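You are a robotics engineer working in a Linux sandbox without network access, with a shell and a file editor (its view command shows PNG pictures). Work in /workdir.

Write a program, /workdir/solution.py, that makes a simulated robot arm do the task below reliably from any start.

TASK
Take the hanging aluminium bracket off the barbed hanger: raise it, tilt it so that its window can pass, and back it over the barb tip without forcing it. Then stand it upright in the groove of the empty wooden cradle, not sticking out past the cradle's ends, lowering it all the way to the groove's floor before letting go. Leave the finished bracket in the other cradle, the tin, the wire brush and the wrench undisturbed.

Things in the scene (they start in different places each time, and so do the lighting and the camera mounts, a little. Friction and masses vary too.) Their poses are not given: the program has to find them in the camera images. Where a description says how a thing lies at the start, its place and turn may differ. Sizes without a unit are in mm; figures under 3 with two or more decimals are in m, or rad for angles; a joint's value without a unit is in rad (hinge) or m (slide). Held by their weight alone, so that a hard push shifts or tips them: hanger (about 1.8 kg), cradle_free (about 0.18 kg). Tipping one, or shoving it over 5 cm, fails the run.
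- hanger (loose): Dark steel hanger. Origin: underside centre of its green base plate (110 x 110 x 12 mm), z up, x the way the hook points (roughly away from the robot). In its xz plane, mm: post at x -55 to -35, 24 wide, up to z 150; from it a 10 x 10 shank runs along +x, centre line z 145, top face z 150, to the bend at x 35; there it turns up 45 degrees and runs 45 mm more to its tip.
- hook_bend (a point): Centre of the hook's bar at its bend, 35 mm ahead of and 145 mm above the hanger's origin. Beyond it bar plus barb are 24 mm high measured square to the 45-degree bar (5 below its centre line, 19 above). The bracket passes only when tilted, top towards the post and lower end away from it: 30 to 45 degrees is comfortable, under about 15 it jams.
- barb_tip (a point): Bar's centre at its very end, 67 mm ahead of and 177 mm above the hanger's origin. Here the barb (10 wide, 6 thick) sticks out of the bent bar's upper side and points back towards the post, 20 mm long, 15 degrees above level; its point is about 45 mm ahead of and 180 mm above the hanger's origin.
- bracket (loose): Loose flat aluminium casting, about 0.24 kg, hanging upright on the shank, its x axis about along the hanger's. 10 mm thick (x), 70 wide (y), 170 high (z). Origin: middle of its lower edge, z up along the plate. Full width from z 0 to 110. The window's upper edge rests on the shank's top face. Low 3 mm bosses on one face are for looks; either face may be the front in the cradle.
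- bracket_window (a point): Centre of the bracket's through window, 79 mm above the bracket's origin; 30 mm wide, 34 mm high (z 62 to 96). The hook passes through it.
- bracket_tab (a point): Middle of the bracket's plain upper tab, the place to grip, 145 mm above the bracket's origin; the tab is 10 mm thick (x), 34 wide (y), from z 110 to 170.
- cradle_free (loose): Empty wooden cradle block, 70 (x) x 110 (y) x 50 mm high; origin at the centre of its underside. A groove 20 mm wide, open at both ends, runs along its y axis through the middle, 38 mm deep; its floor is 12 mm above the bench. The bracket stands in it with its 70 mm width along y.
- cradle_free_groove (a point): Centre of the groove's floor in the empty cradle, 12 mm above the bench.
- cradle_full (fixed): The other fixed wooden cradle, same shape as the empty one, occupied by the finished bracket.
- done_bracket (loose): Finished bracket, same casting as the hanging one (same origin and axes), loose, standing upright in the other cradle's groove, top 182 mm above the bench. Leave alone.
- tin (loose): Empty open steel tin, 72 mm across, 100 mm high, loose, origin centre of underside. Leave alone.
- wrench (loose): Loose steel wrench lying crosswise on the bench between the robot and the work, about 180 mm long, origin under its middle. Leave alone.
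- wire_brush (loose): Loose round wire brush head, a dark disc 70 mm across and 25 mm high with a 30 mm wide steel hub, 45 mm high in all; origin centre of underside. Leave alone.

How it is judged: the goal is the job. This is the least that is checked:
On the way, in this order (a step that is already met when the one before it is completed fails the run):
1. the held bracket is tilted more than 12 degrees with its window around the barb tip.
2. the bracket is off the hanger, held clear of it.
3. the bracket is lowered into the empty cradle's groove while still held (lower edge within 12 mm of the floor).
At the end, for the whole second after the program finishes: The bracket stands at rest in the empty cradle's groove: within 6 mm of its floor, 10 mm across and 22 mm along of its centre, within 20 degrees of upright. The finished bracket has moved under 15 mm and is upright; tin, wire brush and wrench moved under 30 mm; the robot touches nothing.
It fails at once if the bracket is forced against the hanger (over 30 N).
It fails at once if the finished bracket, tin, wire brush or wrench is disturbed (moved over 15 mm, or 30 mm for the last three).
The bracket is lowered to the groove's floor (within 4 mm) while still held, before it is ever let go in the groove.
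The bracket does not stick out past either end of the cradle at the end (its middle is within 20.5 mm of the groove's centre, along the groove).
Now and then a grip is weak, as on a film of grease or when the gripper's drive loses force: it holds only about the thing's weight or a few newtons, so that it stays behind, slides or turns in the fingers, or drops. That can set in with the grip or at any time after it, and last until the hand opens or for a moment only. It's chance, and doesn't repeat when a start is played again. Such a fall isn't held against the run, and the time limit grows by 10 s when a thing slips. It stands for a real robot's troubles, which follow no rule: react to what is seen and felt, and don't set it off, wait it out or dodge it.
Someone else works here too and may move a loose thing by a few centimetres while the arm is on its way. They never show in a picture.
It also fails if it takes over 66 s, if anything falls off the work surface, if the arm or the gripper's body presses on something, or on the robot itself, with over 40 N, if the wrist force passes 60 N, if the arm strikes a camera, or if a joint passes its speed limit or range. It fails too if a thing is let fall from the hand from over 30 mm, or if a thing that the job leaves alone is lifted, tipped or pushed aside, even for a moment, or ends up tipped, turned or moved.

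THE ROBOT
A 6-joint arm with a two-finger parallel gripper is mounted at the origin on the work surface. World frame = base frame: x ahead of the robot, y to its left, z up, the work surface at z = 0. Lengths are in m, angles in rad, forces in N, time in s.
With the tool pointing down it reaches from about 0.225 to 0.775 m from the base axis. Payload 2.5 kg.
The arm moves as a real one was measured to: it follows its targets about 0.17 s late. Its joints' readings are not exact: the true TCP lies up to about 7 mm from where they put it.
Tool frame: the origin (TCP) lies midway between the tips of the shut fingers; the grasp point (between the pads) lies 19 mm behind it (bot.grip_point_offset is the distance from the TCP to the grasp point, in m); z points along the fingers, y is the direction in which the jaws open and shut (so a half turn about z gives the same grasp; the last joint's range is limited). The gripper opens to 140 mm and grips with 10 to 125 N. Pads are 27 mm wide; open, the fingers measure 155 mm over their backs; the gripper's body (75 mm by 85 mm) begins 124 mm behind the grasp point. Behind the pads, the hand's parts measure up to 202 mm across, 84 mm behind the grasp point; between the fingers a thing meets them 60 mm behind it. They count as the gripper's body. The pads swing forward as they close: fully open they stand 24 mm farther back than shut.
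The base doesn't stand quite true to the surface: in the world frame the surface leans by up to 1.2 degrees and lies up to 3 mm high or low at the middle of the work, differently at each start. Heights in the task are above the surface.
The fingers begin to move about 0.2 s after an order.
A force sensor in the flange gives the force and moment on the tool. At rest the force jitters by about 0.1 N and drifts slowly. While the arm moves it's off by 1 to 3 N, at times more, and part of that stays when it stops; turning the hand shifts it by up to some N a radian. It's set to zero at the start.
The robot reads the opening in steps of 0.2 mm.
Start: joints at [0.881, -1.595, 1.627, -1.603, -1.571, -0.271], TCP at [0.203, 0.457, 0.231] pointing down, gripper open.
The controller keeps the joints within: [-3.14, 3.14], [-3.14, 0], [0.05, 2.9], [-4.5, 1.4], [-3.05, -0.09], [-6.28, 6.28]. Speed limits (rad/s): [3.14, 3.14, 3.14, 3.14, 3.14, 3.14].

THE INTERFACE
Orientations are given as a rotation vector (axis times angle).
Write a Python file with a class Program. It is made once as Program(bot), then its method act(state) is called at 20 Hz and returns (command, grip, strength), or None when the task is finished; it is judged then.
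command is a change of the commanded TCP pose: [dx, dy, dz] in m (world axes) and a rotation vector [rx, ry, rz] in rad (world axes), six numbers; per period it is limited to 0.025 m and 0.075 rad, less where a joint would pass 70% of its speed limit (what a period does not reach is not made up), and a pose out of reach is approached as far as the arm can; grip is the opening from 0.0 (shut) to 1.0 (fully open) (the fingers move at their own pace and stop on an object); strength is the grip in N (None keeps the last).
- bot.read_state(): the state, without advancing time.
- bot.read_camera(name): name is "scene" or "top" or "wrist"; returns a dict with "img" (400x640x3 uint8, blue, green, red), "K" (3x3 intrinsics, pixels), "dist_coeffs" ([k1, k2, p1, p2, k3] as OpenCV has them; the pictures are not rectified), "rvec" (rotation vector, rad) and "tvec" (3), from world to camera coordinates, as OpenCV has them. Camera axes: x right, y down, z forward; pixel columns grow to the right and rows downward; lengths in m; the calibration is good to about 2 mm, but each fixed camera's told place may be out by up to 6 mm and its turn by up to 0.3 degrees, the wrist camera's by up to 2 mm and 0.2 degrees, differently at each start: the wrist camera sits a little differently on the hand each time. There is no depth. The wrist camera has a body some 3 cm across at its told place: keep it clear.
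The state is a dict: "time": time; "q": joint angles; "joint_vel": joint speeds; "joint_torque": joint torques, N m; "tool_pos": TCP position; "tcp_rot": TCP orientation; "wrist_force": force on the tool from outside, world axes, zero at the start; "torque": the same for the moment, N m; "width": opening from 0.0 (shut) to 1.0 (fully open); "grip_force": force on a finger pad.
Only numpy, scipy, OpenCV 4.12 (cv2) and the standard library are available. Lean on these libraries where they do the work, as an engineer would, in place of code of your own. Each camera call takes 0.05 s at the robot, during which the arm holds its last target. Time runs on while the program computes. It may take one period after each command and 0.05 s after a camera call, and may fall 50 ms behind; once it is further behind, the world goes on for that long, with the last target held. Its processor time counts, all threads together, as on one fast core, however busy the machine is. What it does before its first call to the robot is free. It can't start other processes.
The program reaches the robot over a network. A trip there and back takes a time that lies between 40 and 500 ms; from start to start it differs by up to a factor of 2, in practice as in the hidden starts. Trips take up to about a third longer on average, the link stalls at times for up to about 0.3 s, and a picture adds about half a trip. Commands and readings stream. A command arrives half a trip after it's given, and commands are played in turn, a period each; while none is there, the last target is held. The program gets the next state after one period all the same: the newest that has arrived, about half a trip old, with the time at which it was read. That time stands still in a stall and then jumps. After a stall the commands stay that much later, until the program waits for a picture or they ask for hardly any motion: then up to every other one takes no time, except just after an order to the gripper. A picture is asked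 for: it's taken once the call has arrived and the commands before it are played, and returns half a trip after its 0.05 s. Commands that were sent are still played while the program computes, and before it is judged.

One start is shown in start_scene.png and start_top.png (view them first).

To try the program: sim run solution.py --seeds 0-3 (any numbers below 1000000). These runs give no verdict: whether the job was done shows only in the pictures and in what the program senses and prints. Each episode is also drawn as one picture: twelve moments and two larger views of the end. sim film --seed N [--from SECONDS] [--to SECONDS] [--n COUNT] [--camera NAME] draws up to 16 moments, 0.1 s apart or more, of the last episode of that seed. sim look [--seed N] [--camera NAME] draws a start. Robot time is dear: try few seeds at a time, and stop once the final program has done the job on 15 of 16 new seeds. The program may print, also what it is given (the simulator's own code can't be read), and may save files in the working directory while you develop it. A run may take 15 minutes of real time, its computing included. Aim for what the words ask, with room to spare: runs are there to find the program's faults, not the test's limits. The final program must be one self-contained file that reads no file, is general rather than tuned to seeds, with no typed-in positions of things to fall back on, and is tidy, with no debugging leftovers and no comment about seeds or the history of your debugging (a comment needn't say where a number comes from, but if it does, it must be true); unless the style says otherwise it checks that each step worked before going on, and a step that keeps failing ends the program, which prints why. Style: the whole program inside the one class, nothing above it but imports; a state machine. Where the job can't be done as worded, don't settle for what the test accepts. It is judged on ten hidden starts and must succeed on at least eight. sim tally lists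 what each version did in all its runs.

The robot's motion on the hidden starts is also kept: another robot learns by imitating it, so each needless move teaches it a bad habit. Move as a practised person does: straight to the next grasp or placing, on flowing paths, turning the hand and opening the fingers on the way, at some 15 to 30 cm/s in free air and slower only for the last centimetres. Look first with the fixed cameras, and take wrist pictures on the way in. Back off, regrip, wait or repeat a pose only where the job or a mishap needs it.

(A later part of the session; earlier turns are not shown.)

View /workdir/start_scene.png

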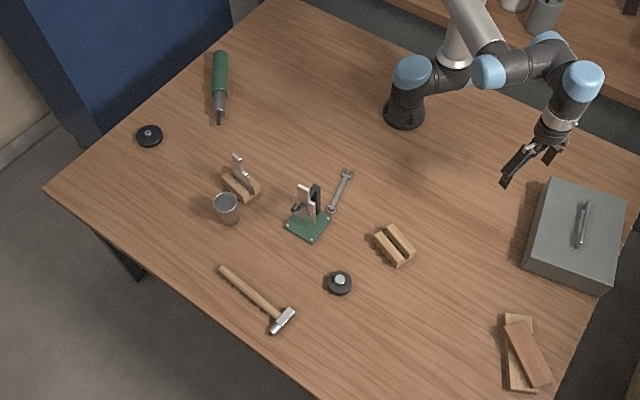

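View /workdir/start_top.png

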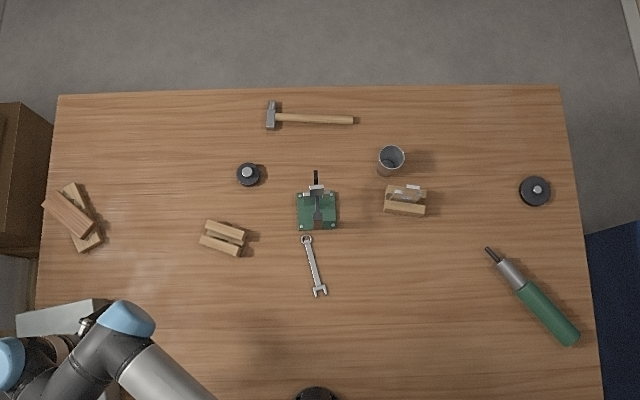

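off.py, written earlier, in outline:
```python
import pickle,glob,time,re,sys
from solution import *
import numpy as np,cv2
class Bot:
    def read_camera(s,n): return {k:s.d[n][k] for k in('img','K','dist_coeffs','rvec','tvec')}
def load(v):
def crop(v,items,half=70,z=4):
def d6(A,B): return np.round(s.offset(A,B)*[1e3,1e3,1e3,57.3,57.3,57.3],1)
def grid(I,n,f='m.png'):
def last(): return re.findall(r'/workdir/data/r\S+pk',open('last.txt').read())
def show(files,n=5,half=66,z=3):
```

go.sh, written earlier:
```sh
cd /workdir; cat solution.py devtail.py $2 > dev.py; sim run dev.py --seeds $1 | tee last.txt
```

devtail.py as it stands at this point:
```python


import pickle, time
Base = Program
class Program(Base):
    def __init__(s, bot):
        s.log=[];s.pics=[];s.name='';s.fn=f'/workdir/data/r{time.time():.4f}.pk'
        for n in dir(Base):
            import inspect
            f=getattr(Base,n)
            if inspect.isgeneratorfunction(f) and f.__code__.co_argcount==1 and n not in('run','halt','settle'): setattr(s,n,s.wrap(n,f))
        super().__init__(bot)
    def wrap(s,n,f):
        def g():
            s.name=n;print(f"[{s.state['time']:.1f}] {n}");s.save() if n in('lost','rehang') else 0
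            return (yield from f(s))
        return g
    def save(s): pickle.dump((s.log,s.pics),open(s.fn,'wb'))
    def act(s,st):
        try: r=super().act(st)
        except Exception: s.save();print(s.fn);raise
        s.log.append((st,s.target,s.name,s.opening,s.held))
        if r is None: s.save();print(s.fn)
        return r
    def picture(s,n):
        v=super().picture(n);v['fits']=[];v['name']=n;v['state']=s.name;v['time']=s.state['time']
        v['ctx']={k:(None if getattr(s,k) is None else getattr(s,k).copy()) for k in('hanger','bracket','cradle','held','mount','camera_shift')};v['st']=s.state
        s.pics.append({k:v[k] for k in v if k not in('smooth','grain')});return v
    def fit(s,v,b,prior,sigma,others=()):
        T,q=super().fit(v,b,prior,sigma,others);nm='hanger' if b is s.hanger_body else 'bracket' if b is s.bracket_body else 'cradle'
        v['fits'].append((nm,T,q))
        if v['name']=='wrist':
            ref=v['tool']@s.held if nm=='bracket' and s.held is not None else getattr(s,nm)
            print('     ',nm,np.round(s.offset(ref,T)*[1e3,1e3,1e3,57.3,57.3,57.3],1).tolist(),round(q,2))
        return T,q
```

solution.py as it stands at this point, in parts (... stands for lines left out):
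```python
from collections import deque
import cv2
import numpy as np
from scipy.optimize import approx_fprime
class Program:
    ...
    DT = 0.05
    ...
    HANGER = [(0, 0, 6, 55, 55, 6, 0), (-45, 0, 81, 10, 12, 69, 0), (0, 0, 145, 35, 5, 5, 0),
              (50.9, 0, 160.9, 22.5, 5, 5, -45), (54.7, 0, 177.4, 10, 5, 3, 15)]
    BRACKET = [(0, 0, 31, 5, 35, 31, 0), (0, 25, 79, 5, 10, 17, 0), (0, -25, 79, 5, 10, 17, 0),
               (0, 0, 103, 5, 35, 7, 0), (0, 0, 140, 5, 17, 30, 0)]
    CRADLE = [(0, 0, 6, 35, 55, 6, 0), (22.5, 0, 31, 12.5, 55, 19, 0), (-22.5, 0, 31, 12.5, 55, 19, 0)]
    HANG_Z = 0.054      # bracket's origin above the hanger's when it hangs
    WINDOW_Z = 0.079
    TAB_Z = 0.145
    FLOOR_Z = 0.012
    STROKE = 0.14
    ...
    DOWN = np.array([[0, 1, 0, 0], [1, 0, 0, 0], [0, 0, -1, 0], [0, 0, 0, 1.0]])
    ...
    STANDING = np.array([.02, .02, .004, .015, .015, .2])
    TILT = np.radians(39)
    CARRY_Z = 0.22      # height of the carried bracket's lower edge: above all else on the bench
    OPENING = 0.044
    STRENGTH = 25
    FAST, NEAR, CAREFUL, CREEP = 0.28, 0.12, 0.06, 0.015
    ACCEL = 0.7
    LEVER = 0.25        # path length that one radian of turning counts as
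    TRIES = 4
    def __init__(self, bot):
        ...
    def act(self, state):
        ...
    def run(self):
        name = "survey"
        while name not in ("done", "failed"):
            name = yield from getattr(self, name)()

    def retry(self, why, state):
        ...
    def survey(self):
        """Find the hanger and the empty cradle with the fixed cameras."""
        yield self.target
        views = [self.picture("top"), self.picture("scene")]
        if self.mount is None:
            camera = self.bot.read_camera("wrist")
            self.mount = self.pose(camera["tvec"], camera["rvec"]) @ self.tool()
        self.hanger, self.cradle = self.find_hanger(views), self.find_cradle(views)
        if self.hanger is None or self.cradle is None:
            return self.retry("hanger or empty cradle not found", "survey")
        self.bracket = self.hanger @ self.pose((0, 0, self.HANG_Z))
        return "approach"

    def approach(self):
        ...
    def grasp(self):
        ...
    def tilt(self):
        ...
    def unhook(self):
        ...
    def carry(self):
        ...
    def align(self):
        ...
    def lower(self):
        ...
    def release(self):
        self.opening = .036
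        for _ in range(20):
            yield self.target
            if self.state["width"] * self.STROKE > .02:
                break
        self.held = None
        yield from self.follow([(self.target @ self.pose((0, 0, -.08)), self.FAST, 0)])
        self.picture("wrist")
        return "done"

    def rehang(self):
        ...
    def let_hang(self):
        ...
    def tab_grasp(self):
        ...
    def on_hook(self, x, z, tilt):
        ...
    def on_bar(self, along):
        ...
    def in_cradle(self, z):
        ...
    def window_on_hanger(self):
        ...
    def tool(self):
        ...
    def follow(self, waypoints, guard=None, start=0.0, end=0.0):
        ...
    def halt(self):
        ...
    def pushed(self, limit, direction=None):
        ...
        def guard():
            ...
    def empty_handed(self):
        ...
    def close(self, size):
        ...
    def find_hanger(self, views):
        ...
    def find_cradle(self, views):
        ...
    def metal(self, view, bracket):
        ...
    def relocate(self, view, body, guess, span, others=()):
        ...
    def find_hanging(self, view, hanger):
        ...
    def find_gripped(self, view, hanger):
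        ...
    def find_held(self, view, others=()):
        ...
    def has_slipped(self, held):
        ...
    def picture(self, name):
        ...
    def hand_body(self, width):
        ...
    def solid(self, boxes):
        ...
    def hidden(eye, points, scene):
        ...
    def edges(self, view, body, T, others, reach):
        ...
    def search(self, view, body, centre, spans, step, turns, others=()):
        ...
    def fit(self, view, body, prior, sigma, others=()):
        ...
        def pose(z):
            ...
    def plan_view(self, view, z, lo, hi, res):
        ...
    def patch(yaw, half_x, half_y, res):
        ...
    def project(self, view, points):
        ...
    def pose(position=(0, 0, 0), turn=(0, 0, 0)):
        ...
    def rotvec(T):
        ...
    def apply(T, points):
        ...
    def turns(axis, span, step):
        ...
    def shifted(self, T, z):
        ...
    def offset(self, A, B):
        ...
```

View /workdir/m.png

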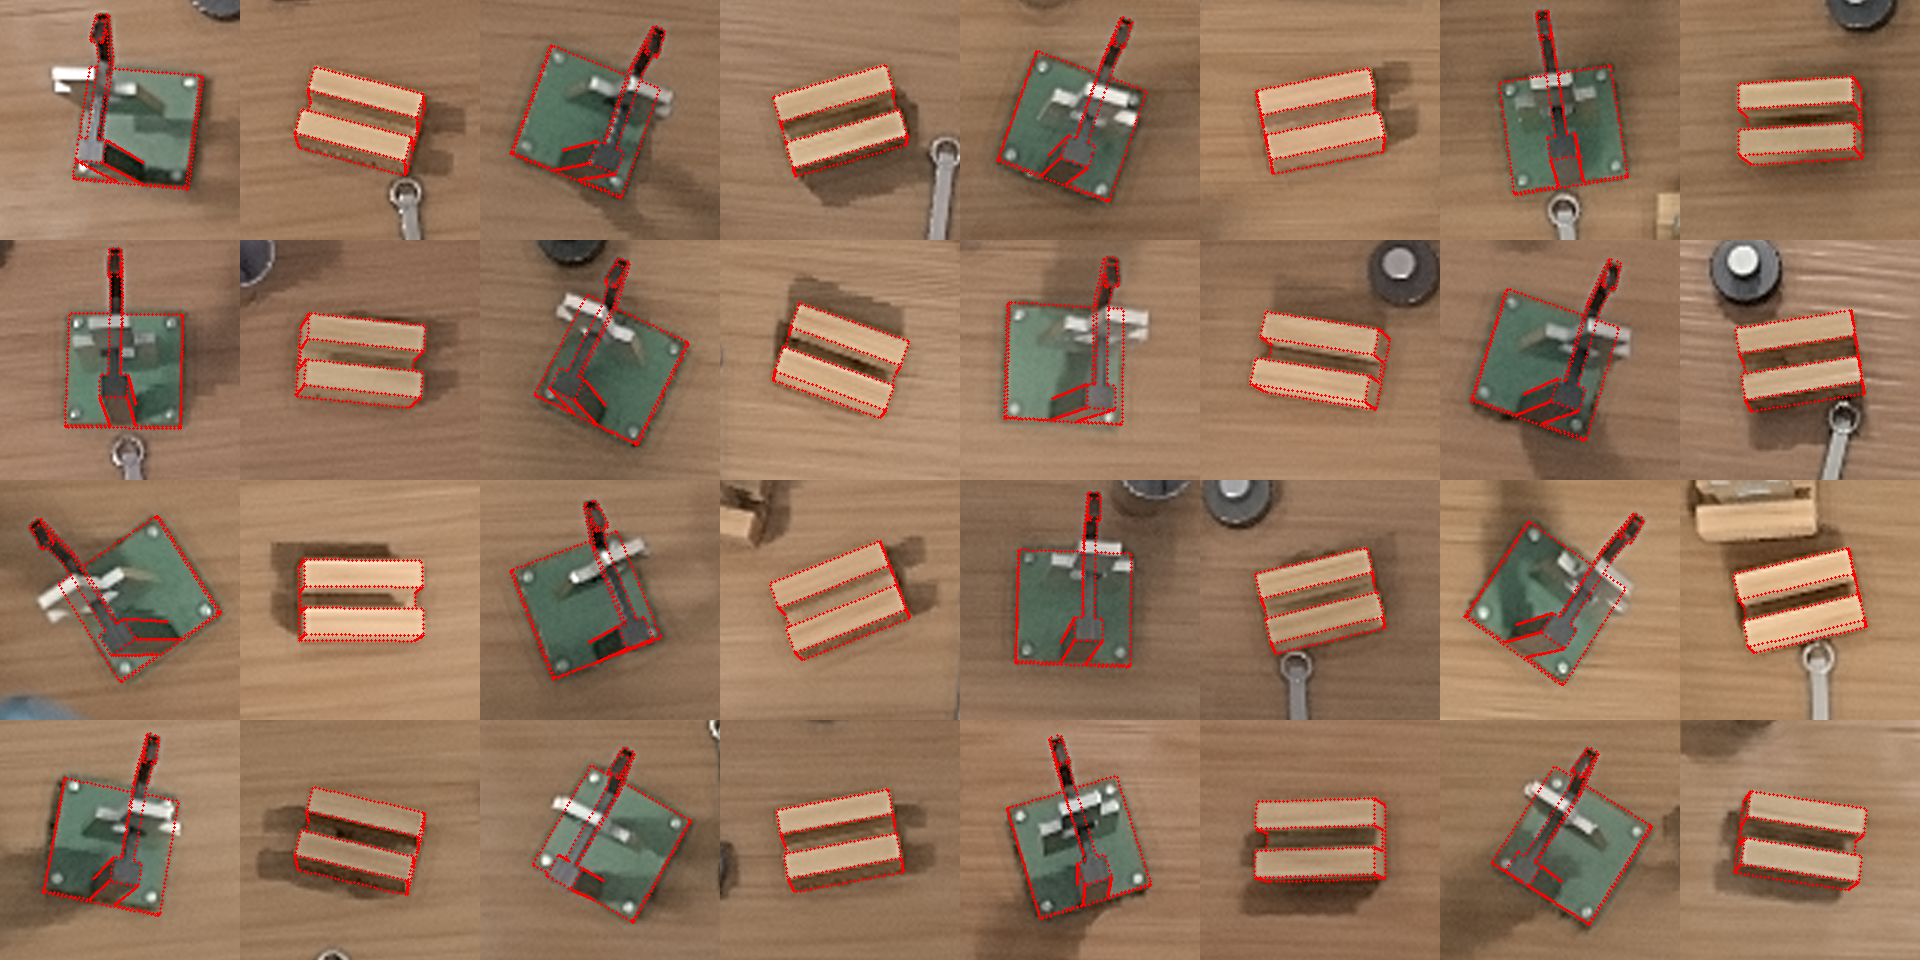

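```bash
cd /workdir; python3 - <<'E'
s=open('/workdir/solution.py').read()
s=s.replace('''            name = yield from getattr(self, name)()
''','''            outcome = getattr(self, name)()
            name = outcome if isinstance(outcome, str) else (yield from outcome)
''').replace('''        yield self.target
        views = [''','''        views = [''')
open('/workdir/solution.py','w').write(s)
s=open('/workdir/devtail.py').read()
a=s.index("        for n in dir");b=s.index("    def save")
s=s[:a]+'''        super().__init__(bot)
    def run(s):
        name='survey'
        while name not in('done','failed'):
            s.name=name;print(f"[{s.state['time']:.1f}] {name}")
            if name in('lost','rehang','let_go','pick_up','carry','lower'):s.save()
            o=getattr(s,name)();name=o if isinstance(o,str) else (yield from o)
        print('END',name)
'''+s[b:]
s=s.replace("        super().__init__(bot)\n","        print(s.fn);super().__init__(bot)\n").replace(";print(s.fn)","")
open('/workdir/devtail.py','w').write(s)
E
bash go.sh 0-3; python3 -c "
from off import *
show(last());trace(last()[0],('grasp','tilt','unhook','lower','release'));trace(last()[0],('carry',),3)"
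```

View /workdir/m.png

```text
seed 0: ran (14.72 s, 0.28 s of it while the program computed)
  peaks (forces smoothed over 0.04 s; joint_speed as a share of its limit): {'wrist_N': 18.99, 'joint_speed': 0.47}
  printed:
    /workdir/data/r1799214251.8020.pk
    [0.0] survey
    [0.0] approach
          hanger [-3.4, -4.9, 4.2, -0.0, 0.5, 0.1] 0.72
          bracket [-11.4, -4.7, 4.3, -0.2, 0.9, 2.7] 0.71
    [3.8] grasp
          hanger [0.1, -0.1, -0.6, 0.0, -0.3, 0.3] 0.85
          bracket [0.7, 0.9, -0.7, 0.4, -0.4, -2.7] 0.72
    [5.3] tilt
          bracket [0.0, -0.2, 0.6, 0.0, 0.1, -0.0] 0.62
    [6.8] unhook
    [7.9] carry
    [10.5] align
          bracket [0.2, -0.4, -2.2, -0.4, 0.1, -0.0] 0.58
          cradle [-1.9, -2.4, 6.5, -1.5, 0.0, 0.6] 0.9
    [10.5] lower
    height 0.002619769982801067
    [12.2] release
    END done
seed 1: ran (13.7 s, 0.28 s of it while the program computed)
  peaks (forces smoothed over 0.04 s; joint_speed as a share of its limit): {'wrist_N': 15.69, 'joint_speed': 0.5}
  printed:
    /workdir/data/r1799214251.5915.pk
    [0.0] survey
    [0.0] approach
          hanger [8.2, -11.6, 5.0, -0.6, -0.2, 0.2] 0.7
          bracket [1.7, -10.8, 4.8, -0.4, -0.2, -1.7] 0.68
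    [3.0] grasp
          hanger [0.1, 0.9, 0.3, 0.3, -0.5, 0.3] 0.76
          bracket [-1.8, -0.0, 0.3, -0.1, -0.1, 1.9] 0.59
    [4.6] tilt
          bracket [0.1, 0.5, -1.0, 0.0, 0.0, -0.0] 0.56
    [6.0] unhook
    [7.1] carry
    [9.4] align
          bracket [-0.2, -0.9, -0.6, -0.2, 0.0, -0.0] 0.73
          cradle [9.9, -8.7, 4.6, -1.3, -0.2, 0.2] 0.76
    [9.4] lower
    height 0.0005466964484264029
    [11.2] release
    END done
seed 2: stopped at 9.72 s: the force at the wrist passed 60 N (9.72 s, 0.28 s of it while the program computed)
  peaks (forces smoothed over 0.04 s; joint_speed as a share of its limit): {'wrist_N': 62.27, 'joint_speed': 0.49}; upsets: ['cradle_free was moved 19 mm at 9.3 s']
  printed:
    /workdir/data/r1799214251.7400.pk
    [0.0] survey
    [0.0] approach
          hanger [-1.7, -4.4, 6.3, 0.2, -1.8, -0.1] 0.73
          bracket [0.8, -4.0, 6.4, 0.1, -0.4, -0.9] 0.65
    [2.4] grasp
          hanger [-0.4, -0.5, 2.7, -0.3, 0.1, -0.1] 0.78
          bracket [3.6, 0.6, 2.8, 0.1, -1.5, 0.7] 0.58
    [3.9] tilt
          bracket [-0.2, 0.5, 0.5, 0.3, 0.1, -0.0] 0.59
    [5.3] unhook
    [6.4] carry
    [8.9] align
          bracket [-0.0, -0.1, -0.2, -0.0, -0.0, 0.0] 0.72
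          cradle [-2.0, -1.9, 2.3, -1.3, 0.0, 0.3] 0.9
    [8.9] lower
    height 0.03794616418863399
    [9.6] release
seed 3: ran (15.54 s, 0.3 s of it while the program computed)
  peaks (forces smoothed over 0.04 s; joint_speed as a share of its limit): {'wrist_N': 30.31, 'joint_speed': 0.43}; upsets: ['cradle_free was moved 25 mm at 10.5 s']
  printed:
    /workdir/data/r1799214251.7168.pk
    [0.0] survey
    [0.0] approach
          hanger [1.6, 0.8, -0.8, 0.3, -0.8, 0.5] 0.74
          bracket [8.0, 0.4, -0.7, -0.2, -0.2, -0.3] 0.79
    [3.9] grasp
          hanger [0.5, 0.1, -1.9, 0.1, -0.5, 0.4] 0.84
          bracket [0.5, 1.4, -1.8, 1.0, -0.6, 0.8] 0.61
    [5.3] tilt
          bracket [0.2, 1.7, -2.1, 0.7, 0.1, -0.0] 0.42
    [6.8] unhook
    [7.8] carry
    [10.7] align
          bracket [0.2, -1.1, 2.0, -0.6, 0.0, 0.0] 0.68
          cradle [0.9, 25.5, 0.8, -0.3, -0.1, 0.1] 0.91
    [10.7] lower
    height -0.003844210574539115
    [13.0] release
    END done
seed 0 drawn, picture: /workdir/pics/film_30_0.png
seed 1 drawn, picture: /workdir/pics/film_30_1.png
seed 2 drawn, picture: /workdir/pics/film_30_2.png
seed 3 drawn, picture: /workdir/pics/film_30_3.png
4 run
3.79 grasp [ 466.46 -193.92  278.17] [  0.16  -5.7  -26.62] [ 0.06 -0.96  0.9 ] [-0.16  0.    0.  ] 43.9 0.0
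4.08 grasp [ 468.45 -199.29  256.63] [-4.65 -0.44 -9.46] [-0.28  0.17  0.09] [-0.04  0.04 -0.  ] 43.9 0.0
4.12 grasp [ 468.51 -199.39  255.88] [ -7.33  -0.44 -13.78] [-0.06 -0.2   0.02] [-0.05  0.03  0.01] 43.9 0.0
4.17 grasp [ 468.46 -199.48  255.11] [ -8.9   -0.41 -18.51] [-0.06  0.22  0.73] [-0.03 -0.01 -0.  ] 43.9 0.0
4.22 grasp [ 467.83 -199.59  253.8 ] [ -9.14  -0.34 -22.87] [ 0.47 -0.2   1.08] [-0.03 -0.04  0.  ] 43.9 0.0
4.28 grasp [ 466.53 -199.68  251.5 ] [ -8.16  -0.25 -26.31] [0.3  0.11 1.2 ] [-0.04 -0.01 -0.  ] 43.9 0.0
4.33 grasp [ 464.7  -199.76  248.12] [ -6.34  -0.17 -28.68] [-0.71  0.15  0.44] [-0.03  0.03  0.  ] 43.9 0.0
4.38 grasp [ 462.85 -199.86  243.9 ] [ -4.49  -0.08 -30.22] [-0.59  0.51  0.76] [-0.04  0.05  0.  ] 43.9 0.0
4.42 grasp [ 461.29 -199.93  239.09] [ -2.93  -0.01 -31.16] [-0.67  0.21  0.54] [-0.05  0.04  0.  ] 43.9 0.0
4.47 grasp [ 460.32 -199.98  234.77] [ -1.97   0.05 -32.59] [-0.5   0.49  0.01] [-0.04  0.05  0.  ] 43.9 0.0
4.53 grasp [ 459.45 -200.    228.42] [ -1.09   0.07 -31.99] [-0.23  0.66  0.36] [-0.06  0.05  0.  ] 43.9 0.0
4.58 grasp [ 459.02 -200.02  222.84] [ -0.67   0.08 -31.87] [-0.37  0.29 -0.08] [-0.05  0.03  0.  ] 43.9 0.0
4.62 grasp [ 458.81 -200.04  218.12] [ -0.46   0.1  -31.17] [-0.64 -0.26  0.22] [-0.04  0.05  0.  ] 43.9 0.0
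4.67 grasp [ 458.64 -200.04  211.47] [ -0.28   0.1  -26.59] [-0.36 -0.08  0.11] [-0.04  0.03  0.  ] 43.9 0.0
4.72 grasp [ 458.57 -200.02  205.75] [ -0.21   0.08 -22.03] [-0.11  0.18  0.16] [-0.04  0.03  0.01] 43.9 0.0
4.77 grasp [ 458.51 -200.02  201.07] [ -0.16   0.09 -17.35] [-0.87 -0.53  0.05] [-0.04  0.02 -0.01] 43.9 0.0
4.83 grasp [ 458.42 -199.96  195.07] [ -0.07   0.02 -11.36] [-0.3   0.16 -0.68] [-0.05  0.01  0.01] 43.9 0.0
4.88 grasp [ 458.34 -199.92  190.99] [ 0.02 -0.02 -7.28] [-0.34 -0.19 -0.46] [-0.05  0.02  0.  ] 43.9 0.0
4.92 grasp [ 458.3  -199.89  188.44] [ 0.05 -0.05 -4.73] [ 0.1   0.41 -0.09] [-0.05  0.03  0.  ] 43.9 0.0
4.97 grasp [ 458.27 -199.87  186.13] [ 0.08 -0.07 -2.42] [-0.4  -0.13 -0.57] [-0.04  0.02  0.  ] 43.9 0.0
5.03 grasp [ 458.31 -199.9   185.09] [ 0.04 -0.04 -1.38] [-0.48  0.18 -0.15] [-0.05  0.04 -0.  ] 43.9 0.0
5.08 grasp [ 458.32 -199.89  184.46] [ 0.04 -0.05 -0.74] [-0.14 -0.18 -0.02] [-0.05  0.03  0.01] 40.0 0.0
5.12 grasp [ 458.32 -199.9   184.11] [ 0.03 -0.03 -0.39] [-0.85 -0.    0.09] [-0.06  0.03 -0.  ] 27.9 0.0
5.17 grasp [ 458.33 -199.92  183.94] [ 0.02 -0.02 -0.22] [-0.61 -0.17  0.37] [-0.04  0.03  0.01] 15.4 0.0
5.22 grasp [ 458.41 -199.95  183.94] [-0.06  0.01 -0.22] [-0.61  0.3   2.57] [-0.11  0.26  0.01] 9.4 25.9
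5.28 grasp [ 458.43 -199.99  183.94] [-0.08  0.06 -0.23] [-0.55 -0.02  2.69] [-0.01  0.07  0.  ] 9.4 26.0
5.33 tilt [ 458.44 -200.    183.93] [-0.23  0.06  0.31] [-0.4   0.14  2.87] [0.01 0.08 0.01] 9.4 26.0
5.55 tilt [ 458.47 -200.01  183.85] [-0.66  0.07  1.93] [ 0.34 -0.42  1.67] [-0.14 -0.2   0.  ] 9.7 9.7
5.60 tilt [ 458.48 -200.01  183.85] [-1.15  0.06  3.76] [ 0.04 -0.66  1.12] [-0.15 -0.22 -0.  ] 9.7 9.6
5.65 tilt [ 458.48 -200.    183.88] [-1.63  0.04  5.56] [ 0.16 -0.09  0.87] [-0.13 -0.22 -0.  ] 9.7 9.5
5.70 tilt [ 458.35 -199.95  183.98] [-1.94 -0.02  7.21] [-0.03 -0.03 -0.88] [-0.09 -0.11  0.01] 9.7 9.4
5.75 tilt [ 458.14 -199.93  184.51] [-2.08 -0.06  8.13] [ 0.51 -0.28 -0.94] [-0.1  -0.15 -0.01] 9.7 9.2
5.79 tilt [ 457.88 -199.9   185.27] [-2.01 -0.14  8.46] [ 0.48 -0.46 -0.62] [-0.08 -0.11 -0.01] 9.7 9.0
5.85 tilt [ 457.46 -199.9   186.87] [-1.66 -0.19  7.56] [ 0.08  0.05 -3.05] [-0.06  0.04  0.  ] 9.2 31.4
5.90 tilt [ 456.98 -199.87  188.31] [-1.09 -0.28  6.42] [-0.22 -0.43 -2.52] [-0.06  0.08  0.01] 9.2 31.4
5.94 tilt [ 456.67 -199.89  189.6 ] [-0.58 -0.35  5.14] [ 0.15  0.05 -2.95] [-0.04  0.1   0.  ] 9.2 31.4
6.00 tilt [ 456.31 -199.92  191.25] [ 0.1  -0.45  3.44] [ 0.43  0.51 -2.44] [-0.01  0.13 -0.  ] 9.2 31.4
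6.05 tilt [ 456.08 -199.97  192.42] [ 0.75 -0.56  2.22] [-0.38  0.07 -2.59] [0.   0.14 0.  ] 9.2 31.4
6.10 tilt [ 455.96 -200.01  193.24] [ 1.41 -0.74  1.32] [-0.12  0.73 -2.63] [0.02 0.19 0.  ] 9.2 31.4
6.15 tilt [ 455.99 -200.09  193.79] [ 2.03 -0.91  0.67] [ 0.16  0.08 -2.81] [ 0.02  0.2  -0.01] 9.2 31.4
6.20 tilt [ 456.15 -200.2   194.07] [ 2.64 -1.1   0.29] [ 0.27 -0.02 -2.63] [0.03 0.23 0.01] 9.2 31.4
6.25 tilt [ 456.45 -200.35  194.19] [ 3.21 -1.3   0.01] [-0.07 -0.07 -2.85] [0.03 0.27 0.  ] 9.2 31.4
6.30 tilt [ 456.87 -200.54  194.19] [ 3.7  -1.46 -0.25] [-0.12 -0.28 -2.84] [ 0.09  0.34 -0.01] 9.2 31.4
6.35 tilt [ 457.4  -200.77  194.13] [ 4.08 -1.59 -0.56] [ 0.3  -0.04 -2.34] [0.1  0.4  0.01] 9.2 31.4
6.40 tilt [ 458.06 -201.06  194.01] [ 4.33 -1.65 -0.85] [ 0.14 -0.28 -3.02] [0.13 0.51 0.01] 9.2 31.4
6.45 tilt [ 458.84 -201.42  193.85] [ 4.38 -1.62 -1.06] [ 0.1   0.22 -2.79] [0.19 0.63 0.01] 9.2 31.4
6.50 tilt [ 459.68 -201.78  193.61] [ 4.25 -1.53 -1.15] [-0.44 -0.01 -2.83] [0.24 0.79 0.02] 9.2 31.4
6.55 tilt [ 460.57 -202.18  193.29] [ 3.97 -1.37 -1.11] [-0.63 -0.44 -2.84] [0.3  0.92 0.02] 9.2 31.4
6.60 tilt [ 461.47 -202.59  192.9 ] [ 3.56 -1.15 -0.94] [-0.3  -0.38 -2.81] [0.36 1.08 0.02] 9.2 31.4
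6.65 tilt [ 462.3  -202.94  192.46] [ 3.1  -0.95 -0.67] [ 0.11 -0.05 -3.3 ] [0.42 1.23 0.01] 9.2 31.5
6.70 tilt [ 463.04 -203.26  192.04] [ 2.62 -0.74 -0.38] [ 0.42  0.21 -2.87] [0.48 1.37 0.02] 9.2 31.5
6.75 tilt [ 463.68 -203.51  191.69] [ 2.14 -0.55 -0.09] [-0.25  0.2  -2.91] [0.53 1.49 0.01] 9.2 31.5
6.80 unhook [ 464.21 -203.69  191.41] [ 3.07 -0.96  1.77] [-0.63  0.15 -3.37] [0.57 1.59 0.02] 9.2 31.5
7.02 unhook [ 465.3  -203.89  190.87] [ 3.86 -1.52  4.35] [-0.26  0.04 -3.71] [0.66 1.82 0.01] 9.2 31.5
7.07 unhook [ 465.4  -203.92  190.93] [ 5.63 -2.26  6.33] [-0.08 -0.08 -3.39] [0.65 1.81 0.01] 9.2 31.5
7.12 unhook [ 465.57 -203.99  191.14] [ 7.33 -2.96  8.16] [-0.18  0.12 -3.42] [0.68 1.85 0.02] 9.2 31.5
7.17 unhook [ 466.1  -204.08  191.54] [ 8.68 -3.63  9.81] [-0.09  0.51 -3.36] [0.7  1.88 0.03] 9.2 31.5
7.22 unhook [ 467.04 -204.54  192.64] [ 9.61 -3.94 10.75] [-0.31  0.33 -3.89] [0.67 1.85 0.01] 9.2 31.5
7.27 unhook [ 468.43 -205.08  194.18] [10.1  -4.16 11.26] [-0.44  0.37 -3.86] [0.67 1.83 0.01] 9.2 31.5
7.32 unhook [ 469.99 -205.73  195.88] [10.41 -4.28 11.59] [ 0.13 -0.06 -3.67] [0.65 1.81 0.02] 9.2 31.5
7.37 unhook [ 471.71 -206.45  197.78] [10.57 -4.32 11.74] [ 0.08  0.28 -3.65] [0.66 1.81 0.02] 9.2 31.5
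7.41 unhook [ 473.2  -207.05  199.4 ] [10.95 -4.49 12.16] [-0.26  0.1  -3.46] [0.66 1.81 0.02] 9.2 31.5
7.47 unhook [ 475.32 -207.91  201.71] [10.7  -4.39 11.9 ] [ 0.12 -0.03 -3.69] [0.66 1.79 0.02] 9.2 31.5
7.52 unhook [ 477.18 -208.67  203.72] [10.73 -4.4  11.92] [ 0.31  0.1  -3.62] [0.66 1.79 0.02] 9.2 31.5
7.57 unhook [ 479.04 -209.43  205.75] [10.74 -4.41 11.94] [ 0.24  0.19 -3.68] [0.66 1.8  0.02] 9.2 31.5
7.62 unhook [ 480.9  -210.19  207.77] [10.75 -4.41 11.96] [ 0.15  0.14 -3.65] [0.66 1.79 0.01] 9.2 31.5
7.67 unhook [ 482.78 -210.95  209.81] [10.75 -4.42 11.96] [-0.03  0.25 -4.22] [0.66 1.8  0.03] 9.2 31.5
7.72 unhook [ 484.65 -211.72  211.85] [10.75 -4.42 11.97] [ 0.39  0.31 -3.78] [0.65 1.8  0.02] 9.2 31.5
7.77 unhook [ 486.52 -212.49  213.88] [10.76 -4.41 11.98] [ 0.16  0.17 -3.6 ] [0.66 1.79 0.02] 9.2 31.5
7.82 unhook [ 488.4  -213.26  215.92] [10.75 -4.41 11.97] [ 0.25  0.3  -3.64] [0.64 1.81 0.02] 9.2 31.5
7.87 unhook [ 490.27 -214.01  217.95] [10.75 -4.42 11.99] [ 0.26  0.03 -3.35] [0.65 1.79 0.02] 9.2 31.5
10.47 lower [683.87 -24.22 241.15] [ -0.37   1.05 -40.14] [-2.82  0.34 -3.21] [-0.03  0.12  0.  ] 9.2 31.4
10.71 lower [683.76 -23.71 206.37] [-1.13  1.38 -7.53] [-3.66 -0.53 -3.33] [-0.03  0.15  0.  ] 9.2 31.4
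10.76 lower [683.79 -23.68 204.32] [-1.68  1.85 -9.73] [-4.08 -0.67 -2.79] [-0.03  0.15 -0.  ] 9.2 31.4
10.81 lower [683.83 -23.68 203.16] [ -1.78   1.88 -13.23] [-3.68 -0.81 -2.33] [-0.07  0.12  0.01] 9.2 31.4
10.86 lower [683.72 -23.62 202.16] [ -1.63   1.75 -15.42] [-3.48 -0.87 -2.1 ] [-0.09  0.11  0.01] 9.2 31.5
10.91 lower [683.39 -23.28 200.76] [ -1.25   1.34 -16.98] [-2.84 -0.69 -2.  ] [-0.04  0.13  0.01] 9.2 31.5
10.95 lower [683.06 -22.85 198.97] [ -0.87   0.84 -18.15] [-3.25 -0.41 -2.05] [0.02 0.15 0.  ] 9.2 31.5
11.01 lower [682.59 -22.3  195.42] [ -0.36   0.22 -17.56] [-3.67 -0.18 -2.56] [0.06 0.17 0.  ] 9.2 31.5
11.06 lower [682.31 -22.   192.02] [ -0.03  -0.14 -17.13] [-3.4  -0.32 -2.6 ] [0.06 0.17 0.01] 9.2 31.5
11.11 lower [682.16 -21.89 188.73] [  0.17  -0.32 -16.79] [-4.02 -0.56 -3.06] [0.05 0.17 0.01] 9.2 31.5
11.16 lower [682.1  -21.89 185.53] [  0.27  -0.39 -16.56] [-4.29  0.05 -2.97] [0.05 0.15 0.01] 9.2 31.5
11.21 lower [682.1  -21.92 182.47] [  0.32  -0.43 -16.45] [-3.87  0.16 -3.02] [0.05 0.16 0.  ] 9.2 31.4
11.25 lower [682.12 -21.97 179.94] [  0.34  -0.44 -16.89] [-3.74 -0.28 -2.6 ] [0.04 0.16 0.01] 9.2 31.4
11.31 lower [682.15 -22.05 176.44] [  0.35  -0.43 -16.34] [-3.86 -0.52 -2.75] [0.05 0.16 0.  ] 9.2 31.4
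11.36 lower [682.2  -22.13 173.48] [  0.36  -0.42 -16.34] [-4.01 -0.38 -2.66] [0.03 0.16 0.  ] 9.2 31.4
11.40 lower [682.2  -22.19 171.02] [  0.39  -0.41 -16.43] [-3.75 -0.57 -2.59] [0.04 0.17 0.  ] 9.2 31.4
11.46 lower [682.25 -22.3  167.72] [  0.36  -0.33 -14.24] [-3.1  -0.64 -2.81] [ 0.03  0.15 -0.  ] 9.2 31.4
11.51 lower [682.31 -22.36 164.9 ] [  0.31  -0.29 -12.15] [-3.57 -0.26 -3.12] [0.05 0.16 0.  ] 9.2 31.4
11.55 lower [682.34 -22.4  162.5 ] [  0.29  -0.26 -10.49] [-3.47 -0.02 -2.6 ] [ 0.04  0.15 -0.  ] 9.2 31.4
11.61 lower [682.35 -22.45 159.22] [ 0.29 -0.23 -7.95] [-4.09 -0.51 -2.79] [ 0.04  0.15 -0.  ] 9.2 31.4
11.66 lower [682.33 -22.48 156.82] [ 0.32 -0.21 -6.29] [-3.6  -0.63 -2.6 ] [0.05 0.16 0.01] 9.2 31.4
11.71 lower [682.38 -22.53 155.08] [ 0.29 -0.18 -5.29] [-3.58 -0.42 -2.64] [ 0.05  0.15 -0.  ] 9.2 31.4
11.76 lower [682.41 -22.56 153.73] [ 0.27 -0.17 -4.68] [-3.69 -0.47 -2.62] [0.03 0.17 0.01] 9.2 31.4
11.81 lower [682.42 -22.59 152.64] [ 0.27 -0.16 -4.33] [-3.64 -0.35 -2.8 ] [0.04 0.14 0.01] 9.2 31.4
11.86 lower [682.44 -22.61 151.71] [ 0.26 -0.16 -4.14] [-3.64 -0.18 -2.43] [0.04 0.16 0.01] 9.2 31.4
11.90 lower [682.46 -22.61 151.01] [ 0.25 -0.17 -4.19] [-3.19 -0.48 -2.88] [0.04 0.13 0.  ] 9.2 31.4
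11.96 lower [682.49 -22.62 150.09] [ 0.24 -0.18 -4.  ] [-3.12 -0.35 -2.8 ] [0.04 0.14 0.01] 9.2 31.4
12.01 lower [682.5  -22.66 149.33] [ 0.24 -0.15 -3.98] [-3.52 -0.79 -3.11] [0.03 0.15 0.  ] 9.2 31.4
12.06 lower [682.5  -22.69 148.56] [ 0.25 -0.14 -3.95] [-3.51 -0.08 -2.14] [0.02 0.18 0.01] 9.2 31.5
12.10 lower [682.71 -22.84 148.26] [0. 0. 0.] [-4.17 -1.41  5.34] [-0.15  0.42  0.02] 9.2 32.4
12.16 release [682.99 -22.96 148.07] [-0.27  0.12  0.19] [-5.44 -0.82 12.57] [0.03 1.07 0.05] 9.2 33.1
12.21 release [683.17 -23.02 147.92] [-0.46  0.18  0.34] [-6.55 -1.22 17.36] [0.   1.48 0.06] 9.2 33.1
12.26 release [683.3  -23.15 147.83] [-0.59  0.31  0.43] [-6.99 -1.54 20.07] [-0.03  1.89  0.07] 9.2 33.0
12.30 release [683.18 -23.09 148.01] [-0.46  0.25  0.25] [-6.41 -0.72 12.32] [0.05 1.37 0.05] 9.2 32.7
12.36 release [682.99 -23.01 148.18] [-0.28  0.17  0.08] [-4.6  -0.98  5.52] [-0.09  0.69  0.03] 9.2 32.4
12.40 release [682.91 -22.98 148.25] [-0.2   0.14  0.01] [-4.58 -0.73  3.84] [-0.09  0.47  0.02] 9.2 32.2
12.45 release [682.83 -22.95 148.29] [-0.12  0.11 -0.03] [-4.98  0.01  0.06] [-0.01  0.59  0.  ] 10.1 4.1
12.51 release [682.73 -22.84 148.17] [-0.04  0.05  1.74] [-3.48  0.01 -0.08] [0.01 0.14 0.01] 23.3 0.0
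12.56 release [682.74 -22.86 148.18] [-0.08  0.1   3.38] [-3.67 -0.26  0.08] [ 0.    0.15 -0.  ] 34.5 0.0
12.60 release [682.73 -22.84 148.21] [-0.14  0.2   7.45] [-3.18 -0.35  0.19] [ 0.02  0.16 -0.  ] 35.9 0.0
12.66 release [682.7  -22.83 148.28] [-0.2   0.32 13.05] [-3.17 -0.06  0.32] [0.02 0.15 0.  ] 36.1 0.0
12.71 release [682.65 -22.81 148.67] [-0.27  0.5  20.01] [-3.47 -0.3  -0.12] [0.02 0.15 0.  ] 36.1 0.0
12.76 release [682.61 -22.76 149.6 ] [-0.38  0.67 28.05] [-3.64 -0.27 -0.28] [ 0.03  0.14 -0.01] 36.1 0.0
12.81 release [682.53 -22.7  151.41] [-0.47  0.89 36.83] [-3.35  0.34 -0.95] [0.02 0.15 0.01] 36.1 0.0
12.86 release [682.46 -22.61 154.53] [-0.57  1.08 44.31] [-3.92 -0.59 -1.42] [0.01 0.15 0.01] 36.1 0.0
12.91 release [682.39 -22.52 159.1 ] [-0.65  1.21 48.71] [-3.75 -0.67 -1.5 ] [0.01 0.15 0.  ] 36.1 0.0
12.96 release [682.33 -22.36 165.24] [-0.71  1.25 49.91] [-3.41 -0.57 -0.71] [0.01 0.14 0.01] 36.1 0.0
13.00 release [682.3  -22.22 171.54] [-0.77  1.25 49.28] [-3.4  -0.78 -1.05] [ 0.02  0.14 -0.  ] 36.1 0.0
13.06 release [682.27 -21.99 181.81] [-0.81  1.13 43.11] [-3.54 -0.27 -0.45] [0.02 0.14 0.01] 36.1 0.0
13.10 release [682.28 -21.82 189.57] [-0.85  1.   37.  ] [-3.45  0.23 -0.78] [0.01 0.14 0.01] 36.1 0.0
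13.16 release [682.24 -21.59 199.95] [-0.84  0.81 28.27] [-3.43 -0.4   0.53] [0.02 0.14 0.01] 36.1 0.0
13.21 release [682.14 -21.4  207.8 ] [-0.74  0.62 20.42] [-3.38 -0.69  0.39] [0.01 0.14 0.01] 36.1 0.0
8.02 carry [ 495.9  -216.32  224.09] [14.94 -6.12 16.7 ] [ 0.03 -0.3  -3.43] [0.65 1.79 0.02] 9.2 31.5
8.17 carry [ 502.46 -219.    231.21] [15.78 -6.52 22.76] [-0.78  0.12 -3.88] [0.7  1.89 0.03] 9.2 31.5
8.32 carry [ 511.38 -222.72  242.27] [10.7  -4.48 24.67] [ 0.04  0.   -3.74] [0.65 1.78 0.02] 9.2 31.5
8.47 carry [ 517.94 -225.54  254.7 ] [ 9.97 -4.21 33.7 ] [-0.39 -0.13 -3.92] [0.62 1.71 0.03] 9.2 31.5
8.61 carry [ 522.63 -227.66  268.66] [12.57 -5.27 46.61] [-0.67 -0.4  -4.98] [0.61 1.69 0.02] 9.2 31.5
8.77 carry [ 529.61 -231.    292.26] [16.17  2.63 44.82] [ 0.64  0.1  -3.93] [0.48 1.34 0.02] 9.2 31.5
8.92 carry [ 537.79 -232.82  317.97] [23.96 23.87 28.6 ] [-0.72 -0.83 -1.98] [ 0.17  1.   -0.04] 9.2 31.5
9.07 carry [ 549.19 -225.05  336.85] [32.04 45.72 10.24] [-0.97 -1.87 -2.06] [-0.    0.77 -0.05] 9.2 31.5
9.22 carry [ 565.42 -203.88  344.86] [35.24 54.36  2.25] [-1.27 -1.49 -3.04] [ 0.06  0.62 -0.01] 9.2 31.5
9.37 carry [ 584.1  -175.65  346.56] [36.   55.95  0.58] [-1.3  -0.18 -3.03] [0.09 0.54 0.01] 9.2 31.5
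9.45 carry [ 594.79 -159.27  346.83] [44.74 69.39  0.33] [-1.4  -0.06 -2.41] [0.06 0.5  0.  ] 9.2 31.5
9.66 carry [ 620.67 -119.55  347.01] [38.22 59.3  -2.94] [-1.84 -0.98 -2.62] [0.02 0.43 0.01] 9.2 31.4
9.81 carry [638.38 -92.51 347.12] [ 36.35  56.31 -21.08] [-2.99 -0.65 -2.61] [-0.02  0.35  0.  ] 9.2 31.4
9.97 carry [658.31 -62.33 342.27] [ 24.13  37.46 -50.39] [-4.14  0.46 -2.64] [0.05 0.19 0.02] 9.2 31.5
10.11 carry [672.71 -40.34 325.42] [ 10.8   16.49 -74.77] [-2.85  0.23 -1.59] [0.12 0.1  0.  ] 9.2 31.5
10.27 carry [681.45 -27.55 291.28] [  2.42   3.77 -72.48] [-3.7   0.32 -2.65] [0.08 0.05 0.01] 9.2 31.5
10.42 carry [683.7  -24.53 252.78] [  0.36   0.8  -50.55] [-3.66  0.01 -2.56] [-0.01  0.11  0.01] 9.2 31.4
```

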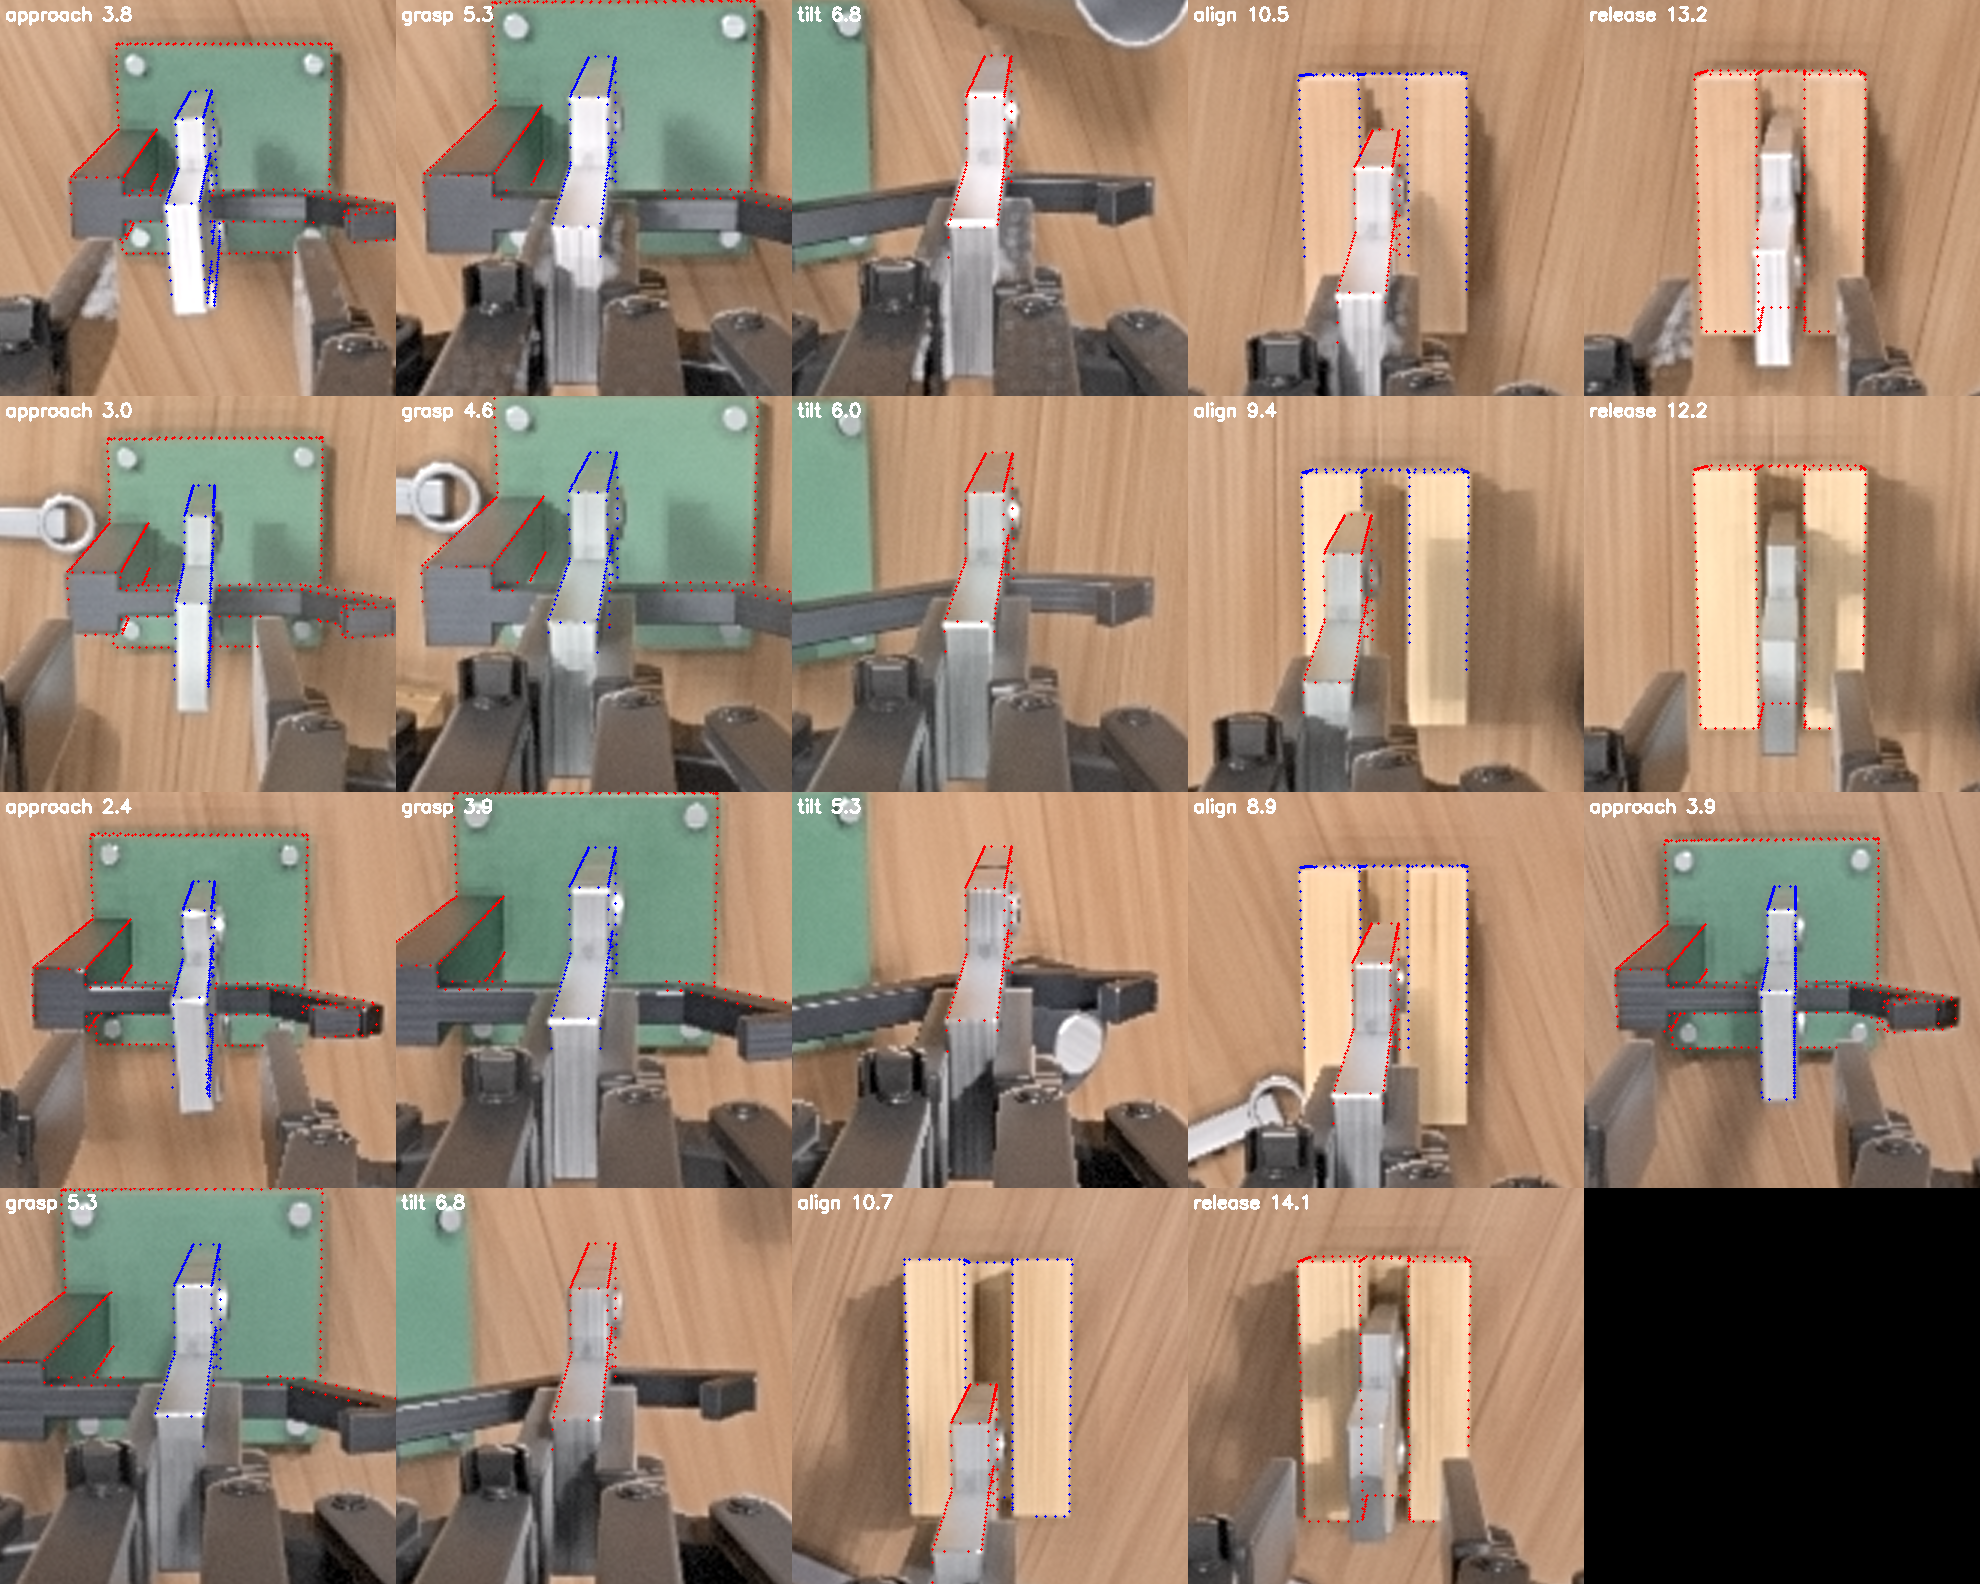

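```bash
cd /workdir; python3 -c "
from off import *
L=last()
for f in L:
  l,p=pickle.load(open(f,'rb'));print([round(x[0]['grip_force']) for x in l if x[2] in('tilt','unhook')],p[-1]['ctx']['cradle'][:3,3]*1000)
trace(L[2],('lower',));trace(L[2],('carry',),4)
l,p=pickle.load(open(L[3],'rb'))
for x in l:
  if 10.2<x[0]['time']<10.7:print(x[0]['time'],x[0]['tool_pos']*1000)
"; sim film --seed 2 --from 8.8 --to 9.7 --n 10 --camera wrist
```

```text
[26, 10, 10, 10, 9, 9, 9, 31, 31, 31, 31, 31, 31, 31, 31, 31, 31, 31, 31, 31, 31, 31, 31, 31, 31, 31, 31, 31, 31, 31, 31, 31, 31, 31, 31, 31, 31, 31, 31, 31, 31, 31, 31, 31, 31] [684.85 -25.91   6.61]
[30, 30, 30, 30, 29, 29, 29, 29, 29, 29, 29, 29, 29, 29, 29, 29, 29, 29, 29, 29, 29, 29, 29, 29, 29, 29, 29, 29, 29, 29, 29, 29, 29, 29, 29, 29, 29, 29, 29, 29, 29, 29, 29, 29, 29] [582.81 251.7    2.92]
[25, 25, 25, 25, 25, 25, 25, 25, 25, 25, 25, 25, 25, 25, 25, 25, 25, 25, 25, 25, 25, 25, 25, 25, 25, 25, 25, 25, 25, 25, 25, 25, 25, 25, 25, 25, 25, 25, 25, 25, 25, 25, 25, 25, 25] [671.82  50.38   1.32]
[27, 27, 27, 26, 26, 26, 26, 26, 26, 26, 26, 26, 26, 26, 26, 26, 26, 26, 26, 26, 26, 26, 26, 26, 26, 26, 26, 26, 26, 26, 26, 26, 26, 26, 26, 26, 26, 26, 26, 26, 26, 26, 26, 26, 26] [470.03  53.79   1.56]
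6.52 carry [535.17 310.26 225.15] [15.56 -3.15 16.94] [-1.06  0.06 -2.3 ] [0.31 1.91 0.02] 9.6 24.6
6.72 carry [545.11 308.27 235.64] [14.61 -3.11 23.7 ] [-0.21  0.88 -3.44] [0.33 1.99 0.04] 9.6 24.6
6.91 carry [555.93 306.14 251.03] [ 9.62 -2.43 30.26] [-1.01  0.55 -2.14] [0.29 1.84 0.02] 9.6 24.6
7.12 carry [563.47 304.73 271.54] [11.3  -3.34 44.7 ] [-0.21  0.62 -3.02] [0.28 1.78 0.03] 9.6 24.6
7.32 carry [572.44 303.06 301.33] [ 15.03 -19.42  41.28] [-1.91  0.28 -2.88] [0.24 1.33 0.04] 9.6 24.6
7.52 carry [583.73 292.18 332.35] [ 21.08 -53.66  15.07] [ 0.68  1.6  -1.91] [0.3  0.84 0.07] 9.6 24.6
7.72 carry [598.7  256.87 345.16] [ 23.84 -68.21   1.65] [ 0.1   0.78 -2.81] [0.15 0.59 0.03] 9.6 24.6
7.92 carry [615.84 208.85 346.45] [ 24.44 -70.05  -0.25] [-0.47  0.07 -2.31] [0.05 0.45 0.01] 9.6 24.6
8.12 carry [633.53 159.22 346.15] [ 24.38 -70.    -3.92] [ 0.3   0.69 -1.81] [0.02 0.3  0.01] 9.6 24.6
8.31 carry [650.61 111.58 344.51] [ 19.96 -57.95 -30.49] [-0.07  0.7  -2.66] [-0.03  0.14  0.01] 9.6 24.6
8.53 carry [666.83  65.77 324.21] [  6.49 -19.93 -62.47] [ 1.21 -1.28 -1.83] [-0.26 -0.05  0.  ] 9.6 24.6
8.72 carry [673.22  48.16 280.14] [ -0.18  -1.58 -63.6 ] [ 1.81 -0.84 -3.61] [-0.2  -0.09 -0.01] 9.6 24.6
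10.225 [483.13 -16.43 344.24]
10.275 [483.24  -5.4  340.39]
10.3167 [483.28   2.83 336.05]
10.375 [483.32  12.64 328.03]
10.425 [483.32  19.34 319.12]
10.475 [483.28  24.38 308.5 ]
10.5167 [483.19  27.31 298.62]
10.5667 [483.05  29.55 285.96]
10.625 [482.8   30.93 270.68]
10.6667 [482.58  31.46 259.99]
picture: /workdir/pics/part_0_2.png
```

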